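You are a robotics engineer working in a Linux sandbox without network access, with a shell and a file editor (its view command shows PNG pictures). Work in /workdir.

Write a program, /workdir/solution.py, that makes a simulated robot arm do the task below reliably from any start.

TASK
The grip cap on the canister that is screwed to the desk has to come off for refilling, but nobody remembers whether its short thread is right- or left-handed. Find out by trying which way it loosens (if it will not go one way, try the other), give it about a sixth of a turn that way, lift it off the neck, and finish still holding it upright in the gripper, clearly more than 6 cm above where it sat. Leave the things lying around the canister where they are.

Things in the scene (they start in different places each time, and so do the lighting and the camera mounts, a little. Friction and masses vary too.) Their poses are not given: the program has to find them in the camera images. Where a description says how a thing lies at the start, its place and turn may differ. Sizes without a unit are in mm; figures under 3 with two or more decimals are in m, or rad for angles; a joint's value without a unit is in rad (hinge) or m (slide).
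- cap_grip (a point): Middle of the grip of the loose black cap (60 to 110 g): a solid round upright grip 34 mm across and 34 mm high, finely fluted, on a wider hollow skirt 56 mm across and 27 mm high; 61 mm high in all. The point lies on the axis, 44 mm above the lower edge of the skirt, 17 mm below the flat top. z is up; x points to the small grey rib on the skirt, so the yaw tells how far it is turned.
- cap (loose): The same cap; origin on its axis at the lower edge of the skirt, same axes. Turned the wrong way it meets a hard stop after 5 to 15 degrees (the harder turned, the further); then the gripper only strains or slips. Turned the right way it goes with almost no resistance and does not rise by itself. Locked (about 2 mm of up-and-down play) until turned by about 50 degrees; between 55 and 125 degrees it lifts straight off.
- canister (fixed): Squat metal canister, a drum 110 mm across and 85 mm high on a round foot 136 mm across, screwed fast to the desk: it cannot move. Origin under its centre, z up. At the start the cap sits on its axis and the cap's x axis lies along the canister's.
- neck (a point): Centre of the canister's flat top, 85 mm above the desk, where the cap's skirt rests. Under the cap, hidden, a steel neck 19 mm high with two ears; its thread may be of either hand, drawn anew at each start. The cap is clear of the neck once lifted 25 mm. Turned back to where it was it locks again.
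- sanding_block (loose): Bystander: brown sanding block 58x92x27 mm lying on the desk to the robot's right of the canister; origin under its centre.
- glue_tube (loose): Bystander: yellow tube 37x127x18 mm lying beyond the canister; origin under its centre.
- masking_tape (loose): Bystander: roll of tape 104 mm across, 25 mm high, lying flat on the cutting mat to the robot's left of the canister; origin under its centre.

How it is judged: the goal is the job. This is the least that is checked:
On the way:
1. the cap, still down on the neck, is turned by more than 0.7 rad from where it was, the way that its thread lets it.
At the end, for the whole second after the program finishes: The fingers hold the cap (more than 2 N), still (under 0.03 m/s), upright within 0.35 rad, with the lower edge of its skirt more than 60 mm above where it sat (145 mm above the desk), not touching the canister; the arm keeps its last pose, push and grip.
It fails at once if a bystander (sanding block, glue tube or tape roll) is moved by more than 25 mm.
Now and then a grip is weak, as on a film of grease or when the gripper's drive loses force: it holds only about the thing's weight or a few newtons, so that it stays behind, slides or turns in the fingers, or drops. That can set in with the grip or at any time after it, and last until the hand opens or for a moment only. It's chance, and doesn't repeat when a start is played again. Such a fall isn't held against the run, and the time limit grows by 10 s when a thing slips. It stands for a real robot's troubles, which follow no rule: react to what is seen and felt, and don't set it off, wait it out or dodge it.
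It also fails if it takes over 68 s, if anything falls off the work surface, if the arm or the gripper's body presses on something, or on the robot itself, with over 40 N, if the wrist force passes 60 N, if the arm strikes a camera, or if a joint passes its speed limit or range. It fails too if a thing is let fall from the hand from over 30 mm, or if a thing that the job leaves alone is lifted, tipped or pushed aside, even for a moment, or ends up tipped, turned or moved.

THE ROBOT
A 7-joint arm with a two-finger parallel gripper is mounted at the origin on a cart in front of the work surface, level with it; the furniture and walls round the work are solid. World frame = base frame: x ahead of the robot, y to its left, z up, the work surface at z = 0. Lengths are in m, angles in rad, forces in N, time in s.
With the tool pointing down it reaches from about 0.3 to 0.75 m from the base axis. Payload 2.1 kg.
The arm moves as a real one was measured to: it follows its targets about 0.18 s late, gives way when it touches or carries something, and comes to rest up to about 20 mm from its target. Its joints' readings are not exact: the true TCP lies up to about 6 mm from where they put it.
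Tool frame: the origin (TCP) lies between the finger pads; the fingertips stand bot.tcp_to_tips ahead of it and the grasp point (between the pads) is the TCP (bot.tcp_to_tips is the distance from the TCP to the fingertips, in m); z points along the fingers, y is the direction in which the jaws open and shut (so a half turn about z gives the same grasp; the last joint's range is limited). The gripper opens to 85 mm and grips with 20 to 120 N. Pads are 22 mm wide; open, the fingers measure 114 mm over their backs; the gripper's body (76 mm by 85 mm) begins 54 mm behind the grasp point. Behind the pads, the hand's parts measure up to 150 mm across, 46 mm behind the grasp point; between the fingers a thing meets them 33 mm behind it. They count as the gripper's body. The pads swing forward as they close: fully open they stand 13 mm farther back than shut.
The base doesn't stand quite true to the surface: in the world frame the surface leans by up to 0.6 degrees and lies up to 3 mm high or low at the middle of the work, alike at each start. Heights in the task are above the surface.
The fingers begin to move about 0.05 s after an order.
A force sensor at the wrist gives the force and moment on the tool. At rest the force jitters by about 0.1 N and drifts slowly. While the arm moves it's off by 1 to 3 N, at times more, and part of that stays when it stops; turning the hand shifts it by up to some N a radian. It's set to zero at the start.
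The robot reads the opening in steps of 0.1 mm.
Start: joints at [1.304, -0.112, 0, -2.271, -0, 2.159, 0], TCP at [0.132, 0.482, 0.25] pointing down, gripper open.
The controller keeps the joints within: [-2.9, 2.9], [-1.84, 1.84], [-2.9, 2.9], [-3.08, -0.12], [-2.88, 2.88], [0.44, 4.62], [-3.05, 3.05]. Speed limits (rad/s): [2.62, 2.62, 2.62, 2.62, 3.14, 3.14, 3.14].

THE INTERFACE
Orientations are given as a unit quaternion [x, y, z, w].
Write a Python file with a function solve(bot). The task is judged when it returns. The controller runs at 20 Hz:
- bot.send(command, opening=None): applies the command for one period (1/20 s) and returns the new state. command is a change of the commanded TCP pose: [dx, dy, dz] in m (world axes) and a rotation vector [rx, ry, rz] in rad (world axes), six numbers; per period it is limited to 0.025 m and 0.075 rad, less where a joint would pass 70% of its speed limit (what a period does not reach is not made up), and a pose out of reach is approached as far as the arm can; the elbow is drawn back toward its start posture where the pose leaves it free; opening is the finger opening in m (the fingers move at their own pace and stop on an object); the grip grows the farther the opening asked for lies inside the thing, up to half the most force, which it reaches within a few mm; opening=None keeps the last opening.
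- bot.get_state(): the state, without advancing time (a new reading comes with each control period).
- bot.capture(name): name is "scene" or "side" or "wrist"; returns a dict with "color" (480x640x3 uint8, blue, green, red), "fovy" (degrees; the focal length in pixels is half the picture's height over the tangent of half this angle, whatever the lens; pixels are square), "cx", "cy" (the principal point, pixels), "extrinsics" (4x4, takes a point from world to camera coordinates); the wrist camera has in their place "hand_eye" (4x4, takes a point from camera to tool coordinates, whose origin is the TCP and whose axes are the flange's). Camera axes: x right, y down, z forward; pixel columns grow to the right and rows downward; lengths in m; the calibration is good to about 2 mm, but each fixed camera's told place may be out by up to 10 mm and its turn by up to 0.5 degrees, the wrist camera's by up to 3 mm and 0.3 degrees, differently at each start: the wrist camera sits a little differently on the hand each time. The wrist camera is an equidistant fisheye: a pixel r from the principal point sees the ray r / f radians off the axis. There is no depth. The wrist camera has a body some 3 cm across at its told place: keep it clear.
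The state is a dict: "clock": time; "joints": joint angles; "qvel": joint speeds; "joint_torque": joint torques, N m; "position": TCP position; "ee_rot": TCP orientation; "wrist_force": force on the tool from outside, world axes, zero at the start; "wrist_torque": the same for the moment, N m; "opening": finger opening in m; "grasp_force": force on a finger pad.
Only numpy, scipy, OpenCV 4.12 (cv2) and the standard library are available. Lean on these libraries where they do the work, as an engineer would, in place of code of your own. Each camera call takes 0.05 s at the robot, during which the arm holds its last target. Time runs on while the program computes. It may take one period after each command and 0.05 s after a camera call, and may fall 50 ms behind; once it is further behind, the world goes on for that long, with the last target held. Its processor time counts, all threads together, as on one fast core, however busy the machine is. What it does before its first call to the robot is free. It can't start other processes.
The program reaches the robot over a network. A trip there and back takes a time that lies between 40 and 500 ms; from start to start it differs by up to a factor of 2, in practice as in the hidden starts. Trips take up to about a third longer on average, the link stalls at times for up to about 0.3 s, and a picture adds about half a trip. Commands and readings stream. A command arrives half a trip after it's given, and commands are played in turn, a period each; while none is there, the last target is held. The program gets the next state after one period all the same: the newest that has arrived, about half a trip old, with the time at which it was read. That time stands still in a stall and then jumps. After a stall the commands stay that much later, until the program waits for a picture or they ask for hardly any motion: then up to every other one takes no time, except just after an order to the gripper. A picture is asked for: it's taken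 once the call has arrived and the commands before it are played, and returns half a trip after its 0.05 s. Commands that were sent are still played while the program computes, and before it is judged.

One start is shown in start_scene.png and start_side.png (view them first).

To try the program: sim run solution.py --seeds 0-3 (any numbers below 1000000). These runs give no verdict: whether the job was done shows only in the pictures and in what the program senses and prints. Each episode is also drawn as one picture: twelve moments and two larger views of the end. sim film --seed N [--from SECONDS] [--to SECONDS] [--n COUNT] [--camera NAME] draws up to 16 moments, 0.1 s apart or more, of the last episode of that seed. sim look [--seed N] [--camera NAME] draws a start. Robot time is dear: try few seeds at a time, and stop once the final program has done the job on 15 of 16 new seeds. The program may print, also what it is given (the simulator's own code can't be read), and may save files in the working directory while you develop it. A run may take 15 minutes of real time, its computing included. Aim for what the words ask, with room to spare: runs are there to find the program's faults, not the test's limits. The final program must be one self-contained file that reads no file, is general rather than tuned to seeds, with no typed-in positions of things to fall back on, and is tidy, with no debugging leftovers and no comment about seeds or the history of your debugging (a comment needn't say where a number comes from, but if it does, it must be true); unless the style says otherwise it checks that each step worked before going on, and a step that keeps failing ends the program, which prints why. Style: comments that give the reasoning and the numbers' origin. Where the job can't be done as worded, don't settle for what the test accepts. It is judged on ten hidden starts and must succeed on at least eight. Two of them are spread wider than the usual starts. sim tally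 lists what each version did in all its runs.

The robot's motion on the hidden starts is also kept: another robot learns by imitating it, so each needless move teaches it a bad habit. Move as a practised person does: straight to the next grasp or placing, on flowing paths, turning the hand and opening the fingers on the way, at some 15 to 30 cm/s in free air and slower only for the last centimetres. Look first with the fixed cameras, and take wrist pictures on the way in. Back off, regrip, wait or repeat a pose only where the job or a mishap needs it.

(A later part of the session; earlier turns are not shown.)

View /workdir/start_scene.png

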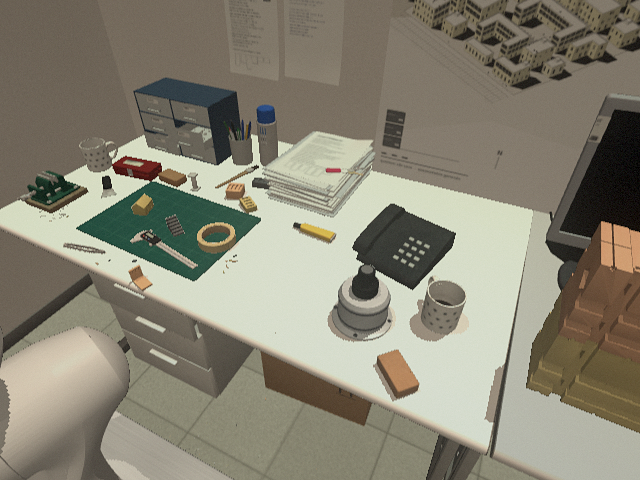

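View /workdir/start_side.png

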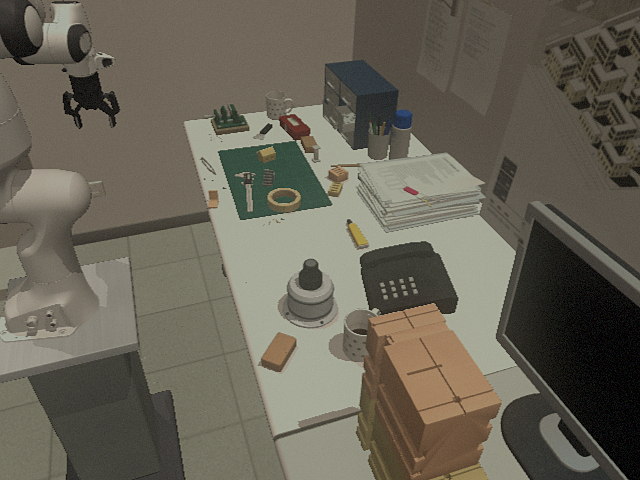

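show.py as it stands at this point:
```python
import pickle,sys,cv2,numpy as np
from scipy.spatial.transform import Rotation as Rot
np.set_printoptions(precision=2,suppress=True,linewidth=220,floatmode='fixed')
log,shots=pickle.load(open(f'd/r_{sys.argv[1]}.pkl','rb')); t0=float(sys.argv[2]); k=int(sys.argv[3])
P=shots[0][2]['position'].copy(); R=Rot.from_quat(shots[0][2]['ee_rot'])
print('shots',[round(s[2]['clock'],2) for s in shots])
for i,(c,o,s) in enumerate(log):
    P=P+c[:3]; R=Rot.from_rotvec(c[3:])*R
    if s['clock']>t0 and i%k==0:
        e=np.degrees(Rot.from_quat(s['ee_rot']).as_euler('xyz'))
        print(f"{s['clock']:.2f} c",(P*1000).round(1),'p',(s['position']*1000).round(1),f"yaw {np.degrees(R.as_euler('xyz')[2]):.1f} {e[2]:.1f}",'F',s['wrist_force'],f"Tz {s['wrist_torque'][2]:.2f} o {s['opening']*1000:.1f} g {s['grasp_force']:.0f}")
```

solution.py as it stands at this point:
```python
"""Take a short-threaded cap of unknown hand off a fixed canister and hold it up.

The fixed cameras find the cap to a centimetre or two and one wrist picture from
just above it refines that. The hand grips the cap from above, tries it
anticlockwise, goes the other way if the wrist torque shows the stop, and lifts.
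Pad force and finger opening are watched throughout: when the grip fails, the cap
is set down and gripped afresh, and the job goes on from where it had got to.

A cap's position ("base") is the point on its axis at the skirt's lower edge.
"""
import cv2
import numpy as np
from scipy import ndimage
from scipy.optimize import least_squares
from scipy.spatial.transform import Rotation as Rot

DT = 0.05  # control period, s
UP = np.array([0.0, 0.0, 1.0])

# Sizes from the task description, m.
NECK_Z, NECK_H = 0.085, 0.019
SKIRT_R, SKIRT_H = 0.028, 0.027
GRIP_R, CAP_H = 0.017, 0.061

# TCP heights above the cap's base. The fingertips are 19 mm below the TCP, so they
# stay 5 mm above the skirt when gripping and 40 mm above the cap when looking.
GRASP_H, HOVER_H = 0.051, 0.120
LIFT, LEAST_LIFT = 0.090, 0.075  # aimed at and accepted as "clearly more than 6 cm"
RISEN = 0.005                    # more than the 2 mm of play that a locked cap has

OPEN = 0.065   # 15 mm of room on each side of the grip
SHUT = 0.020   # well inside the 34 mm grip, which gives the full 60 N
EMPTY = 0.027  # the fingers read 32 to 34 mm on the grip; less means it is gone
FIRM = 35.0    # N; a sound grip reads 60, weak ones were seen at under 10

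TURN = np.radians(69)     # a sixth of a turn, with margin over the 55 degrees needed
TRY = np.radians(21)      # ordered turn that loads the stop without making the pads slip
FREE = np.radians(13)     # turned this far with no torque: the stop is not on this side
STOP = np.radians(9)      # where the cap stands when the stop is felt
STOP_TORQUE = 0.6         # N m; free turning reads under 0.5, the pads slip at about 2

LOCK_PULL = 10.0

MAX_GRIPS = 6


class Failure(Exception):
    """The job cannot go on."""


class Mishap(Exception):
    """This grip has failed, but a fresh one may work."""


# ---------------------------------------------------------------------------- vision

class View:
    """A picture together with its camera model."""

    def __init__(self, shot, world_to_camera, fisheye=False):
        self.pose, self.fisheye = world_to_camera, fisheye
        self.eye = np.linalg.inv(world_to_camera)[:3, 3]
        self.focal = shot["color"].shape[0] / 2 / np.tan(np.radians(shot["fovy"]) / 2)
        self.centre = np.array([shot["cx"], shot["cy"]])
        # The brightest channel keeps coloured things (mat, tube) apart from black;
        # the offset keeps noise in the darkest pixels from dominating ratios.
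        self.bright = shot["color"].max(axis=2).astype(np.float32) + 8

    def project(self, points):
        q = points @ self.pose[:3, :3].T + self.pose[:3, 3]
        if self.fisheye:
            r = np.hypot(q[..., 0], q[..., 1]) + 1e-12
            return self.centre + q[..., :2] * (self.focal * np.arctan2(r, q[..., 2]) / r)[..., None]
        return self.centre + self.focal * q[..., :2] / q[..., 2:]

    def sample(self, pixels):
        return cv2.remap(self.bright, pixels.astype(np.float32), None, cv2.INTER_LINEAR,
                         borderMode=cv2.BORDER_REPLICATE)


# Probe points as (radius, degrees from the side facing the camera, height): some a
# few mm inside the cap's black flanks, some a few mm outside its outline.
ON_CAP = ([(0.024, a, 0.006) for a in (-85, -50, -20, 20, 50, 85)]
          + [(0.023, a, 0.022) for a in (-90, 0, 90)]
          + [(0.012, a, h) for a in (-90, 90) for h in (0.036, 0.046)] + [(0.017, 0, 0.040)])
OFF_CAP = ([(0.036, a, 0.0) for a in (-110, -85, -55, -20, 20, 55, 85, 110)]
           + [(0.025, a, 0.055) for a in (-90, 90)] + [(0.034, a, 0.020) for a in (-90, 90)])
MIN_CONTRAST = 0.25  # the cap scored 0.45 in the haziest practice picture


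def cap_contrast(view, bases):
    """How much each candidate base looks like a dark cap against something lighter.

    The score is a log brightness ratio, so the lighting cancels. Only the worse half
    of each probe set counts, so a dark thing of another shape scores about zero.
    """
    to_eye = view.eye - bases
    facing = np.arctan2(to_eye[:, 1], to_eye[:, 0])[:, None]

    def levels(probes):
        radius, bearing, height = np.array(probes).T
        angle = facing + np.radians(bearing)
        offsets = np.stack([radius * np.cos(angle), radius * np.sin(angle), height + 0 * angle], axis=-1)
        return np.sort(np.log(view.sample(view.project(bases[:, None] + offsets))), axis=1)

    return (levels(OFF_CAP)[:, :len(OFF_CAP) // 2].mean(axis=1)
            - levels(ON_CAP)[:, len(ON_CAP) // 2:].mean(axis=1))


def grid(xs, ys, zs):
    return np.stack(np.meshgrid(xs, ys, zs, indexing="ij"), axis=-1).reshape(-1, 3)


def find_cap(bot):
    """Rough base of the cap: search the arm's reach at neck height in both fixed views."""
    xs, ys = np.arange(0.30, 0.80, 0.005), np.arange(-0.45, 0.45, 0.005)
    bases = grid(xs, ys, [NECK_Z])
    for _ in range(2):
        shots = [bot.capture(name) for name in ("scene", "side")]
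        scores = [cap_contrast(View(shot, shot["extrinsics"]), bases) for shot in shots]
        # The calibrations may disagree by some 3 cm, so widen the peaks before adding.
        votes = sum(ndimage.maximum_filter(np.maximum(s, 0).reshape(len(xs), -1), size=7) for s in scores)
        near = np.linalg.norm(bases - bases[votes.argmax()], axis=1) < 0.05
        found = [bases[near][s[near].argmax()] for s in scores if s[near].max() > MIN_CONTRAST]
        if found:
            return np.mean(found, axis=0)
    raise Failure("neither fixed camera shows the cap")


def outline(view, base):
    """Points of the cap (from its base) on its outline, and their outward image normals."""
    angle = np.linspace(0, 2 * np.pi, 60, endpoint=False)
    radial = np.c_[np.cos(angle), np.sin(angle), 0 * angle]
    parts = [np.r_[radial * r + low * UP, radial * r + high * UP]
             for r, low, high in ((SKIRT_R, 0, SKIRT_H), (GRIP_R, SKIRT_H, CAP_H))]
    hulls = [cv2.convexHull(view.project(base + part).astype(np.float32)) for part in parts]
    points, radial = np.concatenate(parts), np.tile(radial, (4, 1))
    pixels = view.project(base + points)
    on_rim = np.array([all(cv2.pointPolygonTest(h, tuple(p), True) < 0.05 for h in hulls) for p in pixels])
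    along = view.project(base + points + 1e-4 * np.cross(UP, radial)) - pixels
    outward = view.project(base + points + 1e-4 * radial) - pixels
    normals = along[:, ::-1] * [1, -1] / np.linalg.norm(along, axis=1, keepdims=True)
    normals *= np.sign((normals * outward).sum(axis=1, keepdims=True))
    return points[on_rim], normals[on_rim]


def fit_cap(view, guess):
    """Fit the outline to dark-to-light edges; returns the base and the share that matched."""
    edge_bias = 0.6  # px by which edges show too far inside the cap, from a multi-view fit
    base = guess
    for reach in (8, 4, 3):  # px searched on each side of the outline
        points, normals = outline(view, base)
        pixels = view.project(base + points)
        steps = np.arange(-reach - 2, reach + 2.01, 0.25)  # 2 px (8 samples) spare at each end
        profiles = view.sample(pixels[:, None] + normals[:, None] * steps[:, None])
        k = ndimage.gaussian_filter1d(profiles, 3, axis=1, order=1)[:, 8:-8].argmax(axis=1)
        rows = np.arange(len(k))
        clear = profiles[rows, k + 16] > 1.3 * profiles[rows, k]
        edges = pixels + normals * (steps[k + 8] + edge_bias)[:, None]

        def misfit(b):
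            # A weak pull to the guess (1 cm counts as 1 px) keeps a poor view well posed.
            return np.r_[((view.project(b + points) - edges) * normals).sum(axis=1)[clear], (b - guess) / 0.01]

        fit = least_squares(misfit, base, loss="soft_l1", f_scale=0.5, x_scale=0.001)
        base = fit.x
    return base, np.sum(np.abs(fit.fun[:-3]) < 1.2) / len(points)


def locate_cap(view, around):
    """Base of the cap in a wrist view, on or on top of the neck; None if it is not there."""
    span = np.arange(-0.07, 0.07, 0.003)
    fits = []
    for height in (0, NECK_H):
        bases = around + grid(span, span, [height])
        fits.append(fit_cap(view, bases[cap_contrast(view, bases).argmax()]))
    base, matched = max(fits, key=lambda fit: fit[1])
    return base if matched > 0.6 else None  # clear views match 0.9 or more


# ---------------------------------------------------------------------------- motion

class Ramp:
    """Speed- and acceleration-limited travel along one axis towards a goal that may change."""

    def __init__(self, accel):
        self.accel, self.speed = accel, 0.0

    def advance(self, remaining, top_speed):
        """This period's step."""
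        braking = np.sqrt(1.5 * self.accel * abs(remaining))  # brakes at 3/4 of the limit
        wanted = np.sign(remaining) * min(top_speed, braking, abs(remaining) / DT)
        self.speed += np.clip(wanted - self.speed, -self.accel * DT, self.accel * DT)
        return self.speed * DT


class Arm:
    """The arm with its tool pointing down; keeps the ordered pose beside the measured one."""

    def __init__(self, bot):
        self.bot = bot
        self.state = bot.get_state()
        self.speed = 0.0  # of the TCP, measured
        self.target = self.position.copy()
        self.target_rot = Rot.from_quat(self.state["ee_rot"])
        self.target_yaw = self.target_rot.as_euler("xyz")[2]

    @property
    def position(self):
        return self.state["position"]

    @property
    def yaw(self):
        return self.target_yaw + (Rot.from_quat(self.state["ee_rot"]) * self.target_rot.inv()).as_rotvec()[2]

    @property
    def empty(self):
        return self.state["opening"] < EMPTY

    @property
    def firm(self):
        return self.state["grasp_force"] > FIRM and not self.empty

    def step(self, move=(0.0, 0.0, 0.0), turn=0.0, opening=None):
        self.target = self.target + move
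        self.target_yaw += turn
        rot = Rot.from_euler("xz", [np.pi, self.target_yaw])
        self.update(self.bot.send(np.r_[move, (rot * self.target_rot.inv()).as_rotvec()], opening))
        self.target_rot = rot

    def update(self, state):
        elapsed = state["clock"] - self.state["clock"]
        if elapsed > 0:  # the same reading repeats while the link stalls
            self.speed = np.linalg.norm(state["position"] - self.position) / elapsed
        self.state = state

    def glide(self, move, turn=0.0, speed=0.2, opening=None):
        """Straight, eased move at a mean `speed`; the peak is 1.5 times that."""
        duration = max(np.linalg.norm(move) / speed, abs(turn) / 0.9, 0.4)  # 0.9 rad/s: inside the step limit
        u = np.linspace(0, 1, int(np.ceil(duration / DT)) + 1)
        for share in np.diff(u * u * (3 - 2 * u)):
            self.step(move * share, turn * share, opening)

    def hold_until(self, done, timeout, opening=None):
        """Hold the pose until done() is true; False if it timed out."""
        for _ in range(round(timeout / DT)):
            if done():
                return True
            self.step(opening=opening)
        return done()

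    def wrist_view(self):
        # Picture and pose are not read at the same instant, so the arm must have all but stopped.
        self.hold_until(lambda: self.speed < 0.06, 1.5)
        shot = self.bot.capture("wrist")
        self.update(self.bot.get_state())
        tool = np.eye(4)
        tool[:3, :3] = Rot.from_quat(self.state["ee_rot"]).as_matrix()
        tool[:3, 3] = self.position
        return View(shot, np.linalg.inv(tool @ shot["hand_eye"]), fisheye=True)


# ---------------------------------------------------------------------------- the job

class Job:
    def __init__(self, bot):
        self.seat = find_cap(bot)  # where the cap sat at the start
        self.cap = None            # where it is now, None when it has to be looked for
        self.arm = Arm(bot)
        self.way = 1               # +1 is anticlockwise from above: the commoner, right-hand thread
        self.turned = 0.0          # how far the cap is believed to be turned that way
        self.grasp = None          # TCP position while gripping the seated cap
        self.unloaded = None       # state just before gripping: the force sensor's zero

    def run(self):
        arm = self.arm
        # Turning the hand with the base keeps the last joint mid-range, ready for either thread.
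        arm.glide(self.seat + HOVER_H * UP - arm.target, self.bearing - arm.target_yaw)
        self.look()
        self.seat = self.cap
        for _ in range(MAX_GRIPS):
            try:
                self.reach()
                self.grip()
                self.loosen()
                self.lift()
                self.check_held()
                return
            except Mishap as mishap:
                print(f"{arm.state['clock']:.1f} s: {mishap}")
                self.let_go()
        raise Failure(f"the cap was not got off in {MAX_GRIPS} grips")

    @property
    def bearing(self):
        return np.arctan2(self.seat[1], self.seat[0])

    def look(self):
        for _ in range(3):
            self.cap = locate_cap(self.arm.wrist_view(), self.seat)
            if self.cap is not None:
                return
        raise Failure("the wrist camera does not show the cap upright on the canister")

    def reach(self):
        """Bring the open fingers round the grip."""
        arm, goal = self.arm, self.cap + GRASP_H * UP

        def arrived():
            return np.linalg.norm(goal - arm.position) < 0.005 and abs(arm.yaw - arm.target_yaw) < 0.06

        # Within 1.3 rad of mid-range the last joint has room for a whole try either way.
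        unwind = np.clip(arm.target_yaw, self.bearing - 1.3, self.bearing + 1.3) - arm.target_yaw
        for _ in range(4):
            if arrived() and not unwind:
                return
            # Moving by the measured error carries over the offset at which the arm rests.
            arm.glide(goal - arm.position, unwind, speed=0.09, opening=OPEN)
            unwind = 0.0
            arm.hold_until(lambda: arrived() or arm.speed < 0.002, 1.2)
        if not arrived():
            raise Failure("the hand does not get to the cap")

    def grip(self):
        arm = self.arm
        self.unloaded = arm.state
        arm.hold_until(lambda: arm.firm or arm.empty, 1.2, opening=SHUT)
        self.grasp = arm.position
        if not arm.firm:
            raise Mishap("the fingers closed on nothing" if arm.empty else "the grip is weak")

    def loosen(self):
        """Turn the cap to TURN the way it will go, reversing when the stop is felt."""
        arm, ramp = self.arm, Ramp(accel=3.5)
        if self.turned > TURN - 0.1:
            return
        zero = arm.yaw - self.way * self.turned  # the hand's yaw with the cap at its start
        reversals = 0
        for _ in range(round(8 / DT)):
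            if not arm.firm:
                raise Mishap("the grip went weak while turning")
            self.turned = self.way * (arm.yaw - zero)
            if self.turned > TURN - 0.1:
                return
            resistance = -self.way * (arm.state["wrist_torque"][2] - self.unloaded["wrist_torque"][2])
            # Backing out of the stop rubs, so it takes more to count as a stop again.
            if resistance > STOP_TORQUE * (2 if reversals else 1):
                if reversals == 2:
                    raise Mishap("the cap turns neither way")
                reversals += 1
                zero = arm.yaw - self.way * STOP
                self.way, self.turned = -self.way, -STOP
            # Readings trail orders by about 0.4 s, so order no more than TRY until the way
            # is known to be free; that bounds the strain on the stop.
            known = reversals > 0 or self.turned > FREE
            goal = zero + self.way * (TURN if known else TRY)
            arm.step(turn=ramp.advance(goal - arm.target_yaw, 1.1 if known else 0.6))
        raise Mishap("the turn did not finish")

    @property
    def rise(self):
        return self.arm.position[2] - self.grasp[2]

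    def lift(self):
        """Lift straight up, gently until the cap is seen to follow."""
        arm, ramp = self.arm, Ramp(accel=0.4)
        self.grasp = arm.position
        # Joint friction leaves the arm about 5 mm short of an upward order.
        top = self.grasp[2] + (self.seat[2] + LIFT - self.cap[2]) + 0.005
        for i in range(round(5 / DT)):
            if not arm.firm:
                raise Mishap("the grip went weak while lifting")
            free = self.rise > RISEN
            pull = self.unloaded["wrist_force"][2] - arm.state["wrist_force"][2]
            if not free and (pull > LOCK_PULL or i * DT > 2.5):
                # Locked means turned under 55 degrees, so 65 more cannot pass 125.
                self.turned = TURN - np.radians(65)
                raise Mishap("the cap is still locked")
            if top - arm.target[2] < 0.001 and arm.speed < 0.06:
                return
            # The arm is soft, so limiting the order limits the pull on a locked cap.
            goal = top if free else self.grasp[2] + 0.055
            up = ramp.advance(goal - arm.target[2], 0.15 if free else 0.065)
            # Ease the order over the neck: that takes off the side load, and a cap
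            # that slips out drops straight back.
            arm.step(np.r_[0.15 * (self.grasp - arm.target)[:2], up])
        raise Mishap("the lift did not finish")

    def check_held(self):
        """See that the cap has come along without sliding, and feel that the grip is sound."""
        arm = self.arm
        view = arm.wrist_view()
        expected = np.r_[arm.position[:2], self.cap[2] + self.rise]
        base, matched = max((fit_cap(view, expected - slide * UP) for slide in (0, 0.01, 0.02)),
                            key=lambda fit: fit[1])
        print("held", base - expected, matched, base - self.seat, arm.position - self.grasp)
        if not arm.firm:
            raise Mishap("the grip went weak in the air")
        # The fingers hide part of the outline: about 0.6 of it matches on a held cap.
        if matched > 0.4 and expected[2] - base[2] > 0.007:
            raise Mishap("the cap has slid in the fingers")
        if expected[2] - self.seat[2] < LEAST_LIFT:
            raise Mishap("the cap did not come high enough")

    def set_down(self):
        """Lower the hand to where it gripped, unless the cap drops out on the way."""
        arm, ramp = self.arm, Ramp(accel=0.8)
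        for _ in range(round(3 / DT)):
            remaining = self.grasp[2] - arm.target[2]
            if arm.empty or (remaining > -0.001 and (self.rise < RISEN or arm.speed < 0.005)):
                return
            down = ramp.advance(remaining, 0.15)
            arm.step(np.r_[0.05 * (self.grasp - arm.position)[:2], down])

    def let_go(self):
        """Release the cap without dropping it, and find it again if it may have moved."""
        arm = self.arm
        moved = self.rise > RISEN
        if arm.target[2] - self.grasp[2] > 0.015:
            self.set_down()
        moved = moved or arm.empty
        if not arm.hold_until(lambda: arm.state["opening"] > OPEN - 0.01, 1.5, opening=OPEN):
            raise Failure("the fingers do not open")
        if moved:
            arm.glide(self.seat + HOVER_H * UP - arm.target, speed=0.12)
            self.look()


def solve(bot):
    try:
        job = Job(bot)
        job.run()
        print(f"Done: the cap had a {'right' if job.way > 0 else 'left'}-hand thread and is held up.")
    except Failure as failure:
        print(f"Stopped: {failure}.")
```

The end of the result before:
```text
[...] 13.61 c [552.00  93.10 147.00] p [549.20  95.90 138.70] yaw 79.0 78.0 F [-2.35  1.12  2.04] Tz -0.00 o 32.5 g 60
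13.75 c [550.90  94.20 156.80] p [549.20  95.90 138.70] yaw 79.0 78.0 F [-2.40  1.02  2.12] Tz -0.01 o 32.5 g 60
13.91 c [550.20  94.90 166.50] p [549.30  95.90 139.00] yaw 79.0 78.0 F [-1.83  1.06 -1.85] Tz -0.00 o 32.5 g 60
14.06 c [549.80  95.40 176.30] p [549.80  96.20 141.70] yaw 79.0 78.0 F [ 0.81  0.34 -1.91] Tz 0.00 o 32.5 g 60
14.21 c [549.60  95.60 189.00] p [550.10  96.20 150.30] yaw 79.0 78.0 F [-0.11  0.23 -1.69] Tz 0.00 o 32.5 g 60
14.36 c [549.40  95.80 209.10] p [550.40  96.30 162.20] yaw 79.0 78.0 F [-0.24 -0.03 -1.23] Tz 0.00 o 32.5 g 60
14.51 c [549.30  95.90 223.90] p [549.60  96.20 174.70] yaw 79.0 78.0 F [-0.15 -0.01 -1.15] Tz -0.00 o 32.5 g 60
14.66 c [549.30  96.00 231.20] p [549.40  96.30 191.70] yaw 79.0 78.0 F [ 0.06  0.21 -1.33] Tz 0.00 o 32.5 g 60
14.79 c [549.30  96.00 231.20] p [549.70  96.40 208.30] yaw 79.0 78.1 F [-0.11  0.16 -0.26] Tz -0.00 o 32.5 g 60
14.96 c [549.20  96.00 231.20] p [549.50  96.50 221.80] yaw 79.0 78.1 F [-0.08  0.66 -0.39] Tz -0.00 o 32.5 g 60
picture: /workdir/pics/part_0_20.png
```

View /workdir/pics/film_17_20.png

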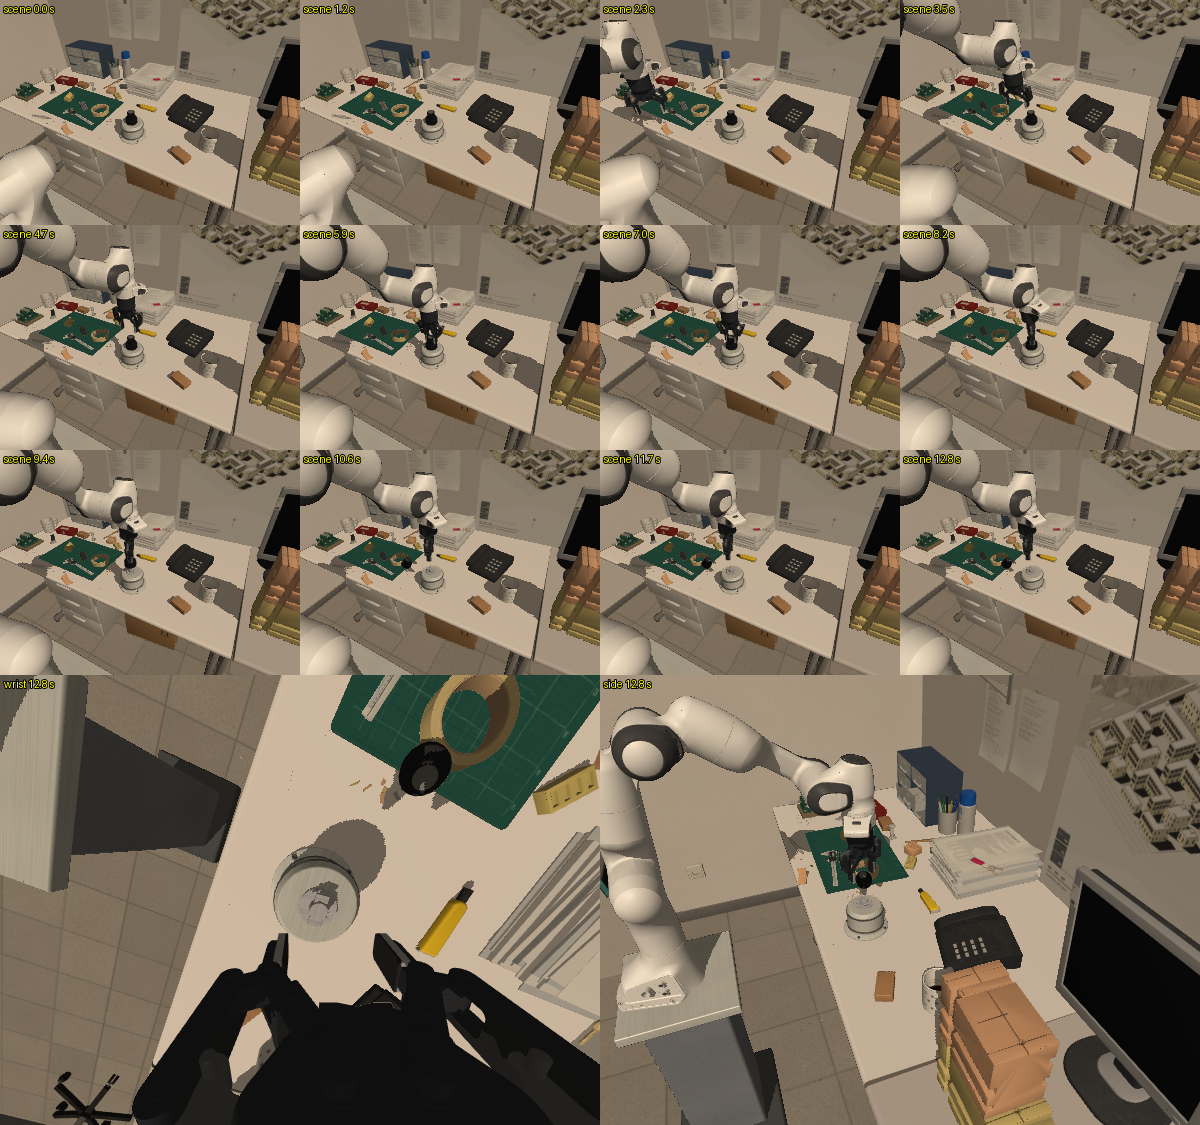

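```bash
cd /workdir; python3 - <<'E'
s=open('solution.py').read()
def rep(a,b):
    global s
    assert s.count(a)==1,a
    s=s.replace(a,b)
def between(a,b,new):
    global s
    i=s.index(a); j=s.index(b,i); s=s[:i]+new+s[j:]
between('OPEN = 0.065','class Failure','''OPEN = 0.065   # 15 mm of room on each side of the grip
SHUT = 0.020   # well inside the 34 mm grip, which gives the full 60 N
EMPTY = 0.027  # the fingers read 32 to 34 mm on the grip; less means it is gone
FIRM = 35.0    # N; a sound grip reads 60, weak ones were measured at under 15

TURN = np.radians(69)  # about a sixth of a turn, with margin over the 55 degrees needed
TRY = np.radians(19)   # an order that loads the stop well short of making the pads slip
FREE = np.radians(13)  # turned this far with no torque: the stop is not on this side
STOP = np.radians(10)  # measured turn at which the stop gives STOP_TORQUE
STOP_TORQUE = 0.6      # N m; free turning measured under 0.5, the pads slip at about 2
LOCK_PULL = 10.0       # N; the cap's 1 N weight plus the sensor's 3 N error stay well below

MAX_GRIPS = 6  # at some 7 s a grip, this many fit in the time allowed


''')
rep("clear = profiles[rows, k + 16] > 1.3 * profiles[rows, k]","clear = profiles[rows, k + 16] - profiles[rows, k] > 12  # grey levels, above the noise")
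rep('''        self.unloaded = None ''','''        self.sag = 0.0             # how far below its order the arm rests after coming down
        self.unloaded = None ''')
rep('''        self.seat = self.cap
''','''        self.seat, self.sag = self.cap, arm.target[2] - arm.position[2]
''')
between('        for _ in range(4):\n            if arrived()','    def grip','''        for attempt in range(4):
            if arrived() and not unwind:
                return
            # Moving by the measured error carries over the offset at which the arm rests.
            # In height that offset depends on whether it last rose or sank.
            move = goal - arm.position
            if attempt == 0:
                move[2] = goal[2] + self.sag - arm.target[2]
            arm.glide(move, unwind, speed=0.09, opening=OPEN)
            unwind = 0.0
            arm.hold_until(lambda: arrived() or arm.speed < 0.002, 1.2)
        if not arrived():
            raise Failure("the hand does not get to the cap")

''')
rep('''    def grip(self):
''','''    def grip(self):
        """Close the fingers and feel that they hold."""
''')
rep('''    def look(self):
''','''    def look(self):
        """Find the cap from above; a cap that has just fallen gets a few pictures to settle."""
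''')
rep('''    @property
    def rise(self):
        return self.arm.position[2] - self.grasp[2]

''','''    def step_over_neck(self, up):
        """Move up or down by `up` while steering the hand to stay over the neck.

        That takes the side load off the neck, and a cap that slips out drops straight
        back. The gains (1.5 on the error, eased in over 1/3 s) are low enough for the lag.
        """
        arm = self.arm
        aim = self.grasp + 1.5 * (self.grasp - arm.position)
        arm.step(np.r_[0.15 * (aim - arm.target)[:2], up])

''')
rep('''    def look(self):
''','''    @property
    def rise(self):
        return self.arm.position[2] - self.grasp[2]

    def look(self):
''')
between("            # The arm is soft, so","        raise Mishap(\"the lift did","""            # The arm gives about 0.5 N/mm (measured), so 55 mm pulls a locked cap with under 30 N.
            goal = top if free else self.grasp[2] + 0.055
            self.step_over_neck(ramp.advance(goal - arm.target[2], 0.15 if free else 0.065))
""")
between("            down = ramp","    def let_go","            self.step_over_neck(ramp.advance(remaining, 0.15))\n\n")
between('        print("held"','        if not arm.firm:\n            raise Mishap("the grip went weak in','''        arm.step()  # a fresh reading after the computing
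        arm.hold_until(lambda: arm.speed < 0.015 or not arm.firm, 1.0)
''')
open('solution.py','w').write(s)
E
cat > t5.py <<'E'
import pickle,glob,numpy as np
from solution import *
np.set_printoptions(precision=4,suppress=True)
for f in sorted(glob.glob('d/r_*')):
    log,shots=pickle.load(open(f,'rb')); o=f[4:13]
    for n,sh,st in shots[2:]:
        T=np.eye(4);T[:3,:3]=Rot.from_quat(st['ee_rot']).as_matrix();T[:3,3]=st['position']
        v=View(sh,np.linalg.inv(T@sh['hand_eye']),True); p=st['position']
        if st['opening']>.06 and p[2]>.18:
            sp=np.arange(-.07,.07,.003); r=[]
            for h in (0,NECK_H):
                b=np.r_[p[:2],.085]+grid(sp,sp,[h]); r.append(fit_cap(v,b[cap_contrast(v,b).argmax()]))
            o+=f' | look {r[0][0][2]:.4f} {r[0][1]:.2f} {r[1][0][2]:.4f} {r[1][1]:.2f}'
        elif st['grasp_force']>40 and p[2]>.2:
            b,m=max((fit_cap(v,p-(GRASP_H+s)*UP) for s in(0,.01,.02)),key=lambda x:x[1]); o+=f' | held {b[2]-p[2]+GRASP_H:.4f} {m:.2f}'
    print(o)
E
python3 t5.py
(cat solution.py; echo DROP_AT=0.225; cat fault_drop.py tail.py) > dev.py; sim run dev.py --seeds 20,22,23,24
```

```text
134784245 | look 0.0873 0.93 0.0874 0.95 | held 0.0008 0.71
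196033510 | look 0.0853 0.99 0.0853 0.99 | look 0.0880 0.96 0.0881 0.96 | held -0.0016 0.69
196131651 | look 0.0855 1.00 0.0855 1.00 | look 0.0886 0.97 0.0886 0.97 | held -0.0009 0.55
196469559 | look 0.0862 0.97 0.0861 0.99 | look 0.0748 0.19 0.0876 0.22 | look 0.0764 0.24 0.1116 0.29 | look 0.0768 0.22 0.1102 0.27
697132986 | look 0.0866 0.92 0.0867 0.92
697152511 | look 0.0866 0.96 0.0865 0.97
697371640 | look 0.0870 0.96 0.0870 0.96 | held -0.0019 0.68
951872579 | look 0.0865 0.97 0.0865 0.97 | held -0.0008 0.51
951873142 | look 0.0871 0.96 0.0871 0.96 | held 0.0010 0.61
951873266 | look 0.0865 0.93 0.0865 0.93 | held -0.0022 0.62
952854544 | look 0.0876 0.95 0.0876 0.95 | held -0.0003 0.69
997003925 | look 0.0874 1.00 0.0874 1.00 | held -0.0005 0.59
997907813 | look 0.0863 0.97 0.0864 0.99 | held -0.0026 0.57
seed 20: ran (15.51 s, 0.11 s of it while the program computed)
  peaks (forces smoothed over 0.04 s; joint_speed as a share of its limit): {'wrist_N': 7.82, 'joint_speed': 0.35}
  printed:
    9.6 s: the grip went weak while lifting
    Done: the cap had a left-hand thread and is held up.
    LOG 329509590
seed 22: ran (18.39 s, 0.09 s of it while the program computed)
  peaks (forces smoothed over 0.04 s; joint_speed as a share of its limit): {'wrist_N': 10.77, 'joint_speed': 0.35}
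  printed:
    6.6 s: the grip went weak while turning
    9.6 s: the grip went weak while turning
    14.9 s: the grip went weak while lifting
    Stopped: the wrist camera does not show the cap upright on the canister.
    LOG 329976829
seed 23: ran (16.44 s, 0.12 s of it while the program computed)
  peaks (forces smoothed over 0.04 s; joint_speed as a share of its limit): {'wrist_N': 6.14, 'joint_speed': 0.33}
  printed:
    9.7 s: the grip went weak while lifting
    Done: the cap had a right-hand thread and is held up.
    LOG 330010514
seed 24: ran (15.25 s, 0.09 s of it while the program computed)
  peaks (forces smoothed over 0.04 s; joint_speed as a share of its limit): {'wrist_N': 10.57, 'joint_speed': 0.33}
  printed:
    9.3 s: the grip went weak while lifting
    Done: the cap had a right-hand thread and is held up.
    LOG 330039864
seed 20 drawn, picture: /workdir/pics/film_21_20.png
seed 22 drawn, picture: /workdir/pics/film_21_22.png
seed 23 drawn, picture: /workdir/pics/film_21_23.png
seed 24 drawn, picture: /workdir/pics/film_21_24.png
4 run
```

```bash
cd /workdir; python3 show.py 329976829 5.5 3
```

View /workdir/pics/film_21_22.png

```text
shots [0.12, 0.31, 4.28, 16.7, 16.88, 17.05]
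5.60 c [ 564.00 -100.50  136.90] p [553.60 -99.10 135.30] yaw -9.4 -10.1 F [ 0.09  0.66 -0.10] Tz 0.02 o 65.0 g 0
5.74 c [ 564.00 -100.50  136.90] p [555.00 -98.80 133.50] yaw -9.4 -10.1 F [0.06 0.67 0.20] Tz 0.03 o 65.0 g 0
5.88 c [ 564.00 -100.50  136.90] p [556.50 -98.40 134.40] yaw -9.4 -10.1 F [0.10 0.59 0.22] Tz 0.02 o 65.0 g 0
6.04 c [ 564.00 -100.50  136.90] p [557.20 -98.10 134.60] yaw -9.4 -10.1 F [-0.13  0.84  0.03] Tz 0.03 o 65.0 g 0
6.06 c [ 564.00 -100.50  136.90] p [557.20 -98.10 134.60] yaw -9.4 -10.1 F [-0.34  0.72  0.06] Tz 0.03 o 65.0 g 0
6.34 c [ 564.00 -100.50  136.90] p [ 557.50 -101.00  135.20] yaw -8.9 -10.2 F [-3.12  0.93  2.86] Tz 0.03 o 32.6 g 60
6.49 c [ 564.00 -100.50  136.90] p [ 557.50 -100.70  135.20] yaw -4.6 -10.2 F [-1.07 -0.11  2.54] Tz 0.03 o 32.6 g 60
6.64 c [ 564.00 -100.50  136.90] p [ 557.50 -100.50  134.90] yaw -1.2 -10.3 F [-0.48 -0.81  0.50] Tz 0.03 o 33.8 g 5
6.78 c [ 564.00 -100.50  136.90] p [ 557.40 -100.50  134.70] yaw -1.2 -10.1 F [-0.74 -1.22  0.47] Tz 0.04 o 33.8 g 5
6.94 c [ 564.00 -100.50  136.90] p [ 557.30 -100.30  134.30] yaw -1.2 -7.1 F [ 0.04 -0.80  0.53] Tz 0.04 o 33.8 g 5
7.09 c [ 564.00 -100.50  136.90] p [557.60 -98.10 133.90] yaw -1.2 -3.8 F [0.01 0.58 0.12] Tz 0.02 o 52.1 g 0
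7.24 c [ 564.00 -100.50  136.90] p [558.00 -95.50 133.70] yaw -1.2 -2.8 F [-0.04  0.83  0.17] Tz 0.02 o 65.0 g 0
7.25 c [ 564.00 -100.50  136.90] p [558.00 -95.40 133.70] yaw -1.2 -2.8 F [-0.13  0.78  0.03] Tz 0.02 o 65.0 g 0
7.54 c [ 564.00 -100.50  136.90] p [558.00 -95.30 133.60] yaw -1.2 -2.5 F [-0.49  0.65 -0.14] Tz 0.02 o 61.4 g 0
7.69 c [ 564.00 -100.50  136.90] p [558.20 -97.10 134.00] yaw -1.2 -2.3 F [-3.47 -4.58  4.83] Tz 0.02 o 39.4 g 3
7.83 c [ 564.00 -100.50  136.90] p [ 558.40 -100.30  134.90] yaw -0.7 -2.4 F [-3.48 -1.04  4.30] Tz 0.04 o 32.6 g 60
7.99 c [ 564.00 -100.50  136.90] p [ 558.40 -100.30  134.90] yaw 3.5 -2.4 F [-3.31 -0.29  4.21] Tz 0.05 o 32.6 g 60
8.14 c [ 564.00 -100.50  136.90] p [ 558.40 -100.30  134.90] yaw 8.7 -2.4 F [-3.37 -0.29  4.07] Tz 0.02 o 32.6 g 60
8.29 c [ 564.00 -100.50  136.90] p [ 558.40 -100.30  134.90] yaw 13.8 -2.0 F [-3.45 -0.22  4.37] Tz -0.00 o 32.6 g 60
8.44 c [ 564.00 -100.50  136.90] p [ 558.40 -100.10  134.90] yaw 16.9 1.0 F [-3.90 -0.04  3.83] Tz 0.01 o 32.6 g 60
8.59 c [ 564.00 -100.50  136.90] p [558.50 -99.70 135.00] yaw 16.7 5.4 F [-5.25  0.29  5.09] Tz -0.42 o 32.6 g 60
8.74 c [ 564.00 -100.50  136.90] p [558.40 -99.20 135.00] yaw 15.2 8.7 F [-5.71  1.18  5.10] Tz -1.38 o 32.6 g 60
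8.89 c [ 564.00 -100.50  136.90] p [558.40 -99.00 135.00] yaw 9.2 10.6 F [-5.31  1.55  5.21] Tz -1.78 o 32.6 g 60
9.03 c [ 564.00 -100.50  136.90] p [558.40 -98.90 135.00] yaw -0.1 11.0 F [-4.62  1.26  4.62] Tz -1.75 o 32.6 g 60
9.19 c [ 564.00 -100.50  136.90] p [558.40 -99.00 135.00] yaw -9.6 11.0 F [-4.29  2.26  4.96] Tz -1.63 o 32.6 g 60
9.34 c [ 564.00 -100.50  136.90] p [558.30 -99.30 135.00] yaw -19.0 8.5 F [-2.63 -0.69  3.72] Tz -0.43 o 32.6 g 60
9.49 c [ 564.00 -100.50  136.90] p [ 558.20 -100.30  135.00] yaw -28.5 2.8 F [ 0.63 -0.65  1.48] Tz 0.06 o 32.6 g 60
9.64 c [ 564.00 -100.50  136.90] p [ 558.20 -100.80  135.00] yaw -34.8 -5.6 F [ 0.22 -0.59 -0.68] Tz 0.05 o 33.7 g 8
9.78 c [ 564.00 -100.50  136.90] p [ 558.20 -101.10  135.10] yaw -34.8 -14.2 F [-0.25 -0.79  0.01] Tz 0.05 o 33.7 g 7
9.94 c [ 564.00 -100.50  136.90] p [ 558.30 -101.60  135.40] yaw -34.8 -24.0 F [-1.87 -0.56  0.80] Tz 0.07 o 32.6 g 60
10.09 c [ 564.00 -100.50  136.90] p [ 558.50 -100.50  135.40] yaw -34.8 -31.0 F [1.05 1.31 0.16] Tz 0.03 o 50.8 g 0
10.24 c [ 564.00 -100.50  136.90] p [558.70 -99.30 135.40] yaw -34.8 -32.9 F [ 0.27  1.41 -0.20] Tz 0.03 o 64.9 g 0
10.39 c [ 564.00 -100.50  136.90] p [558.70 -99.30 135.40] yaw -34.8 -33.4 F [ 0.29  0.99 -0.15] Tz 0.02 o 65.0 g 0
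10.54 c [ 564.00 -100.50  136.90] p [558.70 -99.30 135.40] yaw -34.8 -33.5 F [ 0.39  0.73 -0.01] Tz 0.03 o 61.4 g 0
10.69 c [ 564.00 -100.50  136.90] p [558.70 -99.30 135.40] yaw -34.8 -33.6 F [-0.91 -0.69  2.14] Tz 0.04 o 39.4 g 1
10.84 c [ 564.00 -100.50  136.90] p [ 557.70 -101.70  136.30] yaw -36.3 -33.7 F [-2.69 -0.95  2.43] Tz 0.06 o 32.5 g 60
10.99 c [ 564.00 -100.50  136.90] p [ 557.70 -101.70  136.30] yaw -41.2 -33.7 F [-2.21  0.11  1.94] Tz 0.03 o 32.5 g 60
11.13 c [ 564.00 -100.50  136.90] p [ 557.70 -101.70  136.30] yaw -46.4 -33.7 F [-2.17 -0.01  2.15] Tz 0.03 o 32.5 g 60
11.29 c [ 564.00 -100.50  136.90] p [ 557.60 -101.80  136.30] yaw -51.5 -34.9 F [-2.29  0.03  2.50] Tz 0.08 o 32.5 g 60
11.44 c [ 564.00 -100.50  136.90] p [ 557.60 -101.90  136.30] yaw -56.0 -38.7 F [-3.46 -0.48  3.52] Tz 0.12 o 32.5 g 60
11.59 c [ 564.00 -100.50  136.90] p [ 557.60 -102.10  136.30] yaw -56.7 -43.5 F [-5.14 -0.80  5.30] Tz 0.14 o 32.5 g 61
11.74 c [ 564.00 -100.50  136.90] p [ 557.50 -102.30  136.40] yaw -56.7 -48.5 F [-5.26 -0.34  5.70] Tz 0.14 o 32.5 g 61
11.89 c [ 564.00 -100.50  136.90] p [ 557.30 -102.40  136.40] yaw -57.2 -53.0 F [-5.35 -0.66  6.25] Tz 0.14 o 32.5 g 61
12.04 c [ 564.00 -100.50  136.90] p [ 557.30 -102.40  136.40] yaw -61.7 -54.9 F [-5.79 -0.74  5.98] Tz 0.13 o 32.5 g 61
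12.19 c [ 564.00 -100.50  136.90] p [ 557.20 -102.40  136.40] yaw -70.3 -55.3 F [-5.71 -0.38  6.05] Tz 0.14 o 32.5 g 61
12.34 c [ 564.00 -100.50  136.90] p [ 557.20 -102.50  136.40] yaw -79.8 -55.9 F [-5.70 -0.48  5.79] Tz 0.14 o 32.5 g 61
12.48 c [ 564.00 -100.50  136.90] p [ 557.10 -102.50  136.40] yaw -89.2 -59.1 F [-6.28 -0.95  6.47] Tz 0.15 o 32.5 g 61
12.64 c [ 564.00 -100.50  136.90] p [ 556.80 -102.80  136.40] yaw -98.4 -66.5 F [-4.95  0.12  6.27] Tz 0.14 o 32.5 g 61
12.79 c [ 564.00 -100.50  136.90] p [ 556.50 -103.00  136.50] yaw -104.7 -75.4 F [-5.17  0.11  6.27] Tz 0.14 o 32.5 g 61
12.94 c [ 564.00 -100.50  136.90] p [ 556.20 -103.00  136.60] yaw -106.9 -84.6 F [-5.02 -0.11  6.14] Tz 0.15 o 32.5 g 61
13.08 c [ 564.00 -100.50  136.90] p [ 555.90 -102.80  136.70] yaw -106.7 -93.2 F [-5.18  0.41  6.30] Tz 0.14 o 32.5 g 61
13.24 c [ 564.00 -100.50  136.90] p [ 555.60 -102.80  136.80] yaw -106.7 -100.6 F [-4.84 -0.08  6.35] Tz 0.13 o 32.5 g 61
13.38 c [ 561.60 -101.10  139.90] p [ 555.50 -102.70  136.80] yaw -106.7 -104.0 F [-5.20  0.81  6.31] Tz 0.14 o 32.5 g 61
13.54 c [ 559.30 -101.70  149.40] p [ 555.50 -102.70  136.80] yaw -106.7 -104.9 F [-5.01  0.62  6.38] Tz 0.14 o 32.5 g 61
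13.69 c [ 557.90 -102.10  159.20] p [ 555.50 -102.70  136.80] yaw -106.7 -105.1 F [-5.02  0.65  6.19] Tz 0.13 o 32.5 g 61
13.84 c [ 557.10 -102.40  168.90] p [ 555.40 -102.70  136.90] yaw -106.7 -105.2 F [-3.21  0.88  1.99] Tz 0.09 o 32.5 g 60
13.99 c [ 556.60 -102.60  178.70] p [ 555.40 -102.70  137.40] yaw -106.7 -105.4 F [-0.82  0.87 -1.48] Tz 0.05 o 32.5 g 60
14.13 c [ 556.20 -102.70  188.30] p [ 556.30 -102.60  141.90] yaw -106.7 -105.5 F [-0.84  0.45 -1.01] Tz 0.05 o 32.5 g 60
14.29 c [ 555.60 -102.90  203.80] p [ 556.50 -102.10  153.00] yaw -106.7 -105.6 F [ 0.53  0.89 -1.80] Tz 0.04 o 32.5 g 60
14.38 c [ 554.90 -103.30  220.80] p [ 556.70 -101.80  160.60] yaw -106.7 -105.6 F [ 0.71  0.68 -1.09] Tz 0.04 o 32.5 g 60
14.59 c [ 554.60 -103.80  230.40] p [ 556.30 -101.20  176.00] yaw -106.7 -105.7 F [ 0.94  0.98 -0.89] Tz 0.04 o 32.5 g 60
14.73 c [ 554.70 -104.40  231.80] p [ 555.80 -100.80  186.90] yaw -106.7 -105.7 F [ 0.43  1.01 -1.49] Tz 0.03 o 32.5 g 60
14.89 c [ 554.90 -105.00  231.80] p [ 555.80 -100.50  204.10] yaw -106.7 -105.7 F [ 0.28  0.67 -1.23] Tz 0.04 o 32.5 g 60
15.03 c [ 555.10 -105.30  225.80] p [ 555.80 -100.80  218.60] yaw -106.7 -105.7 F [1.07 1.33 0.42] Tz 0.03 o 34.4 g 0
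15.19 c [ 555.20 -105.30  204.80] p [ 555.50 -101.40  226.40] yaw -106.7 -105.8 F [1.43 0.74 0.65] Tz 0.05 o 31.0 g 0
15.34 c [ 555.20 -105.20  197.30] p [ 555.30 -101.90  226.60] yaw -106.7 -105.8 F [ 1.03  0.69 -0.20] Tz 0.04 o 20.0 g 0
15.49 c [ 555.20 -105.20  197.30] p [ 555.00 -102.20  225.80] yaw -106.7 -105.8 F [1.20 0.75 0.64] Tz 0.04 o 20.0 g 0
15.63 c [ 555.20 -105.20  197.30] p [ 553.30 -102.20  216.90] yaw -106.7 -105.8 F [0.61 0.52 1.18] Tz 0.04 o 22.4 g 0
15.79 c [ 555.20 -105.20  197.30] p [ 552.50 -102.30  199.90] yaw -106.7 -105.9 F [ 0.75  0.75 -0.28] Tz 0.03 o 45.7 g 0
15.94 c [ 555.40 -105.00  197.50] p [ 552.70 -102.20  193.80] yaw -106.7 -105.8 F [ 1.02  0.64 -0.22] Tz 0.04 o 64.8 g 0
16.09 c [ 557.10 -103.10  200.20] p [ 552.90 -102.10  193.80] yaw -106.7 -105.8 F [0.89 0.78 0.15] Tz 0.04 o 65.0 g 0
16.24 c [ 558.70 -101.20  202.80] p [ 552.90 -102.10  193.80] yaw -106.7 -105.8 F [1.03 0.59 0.06] Tz 0.04 o 65.0 g 0
```

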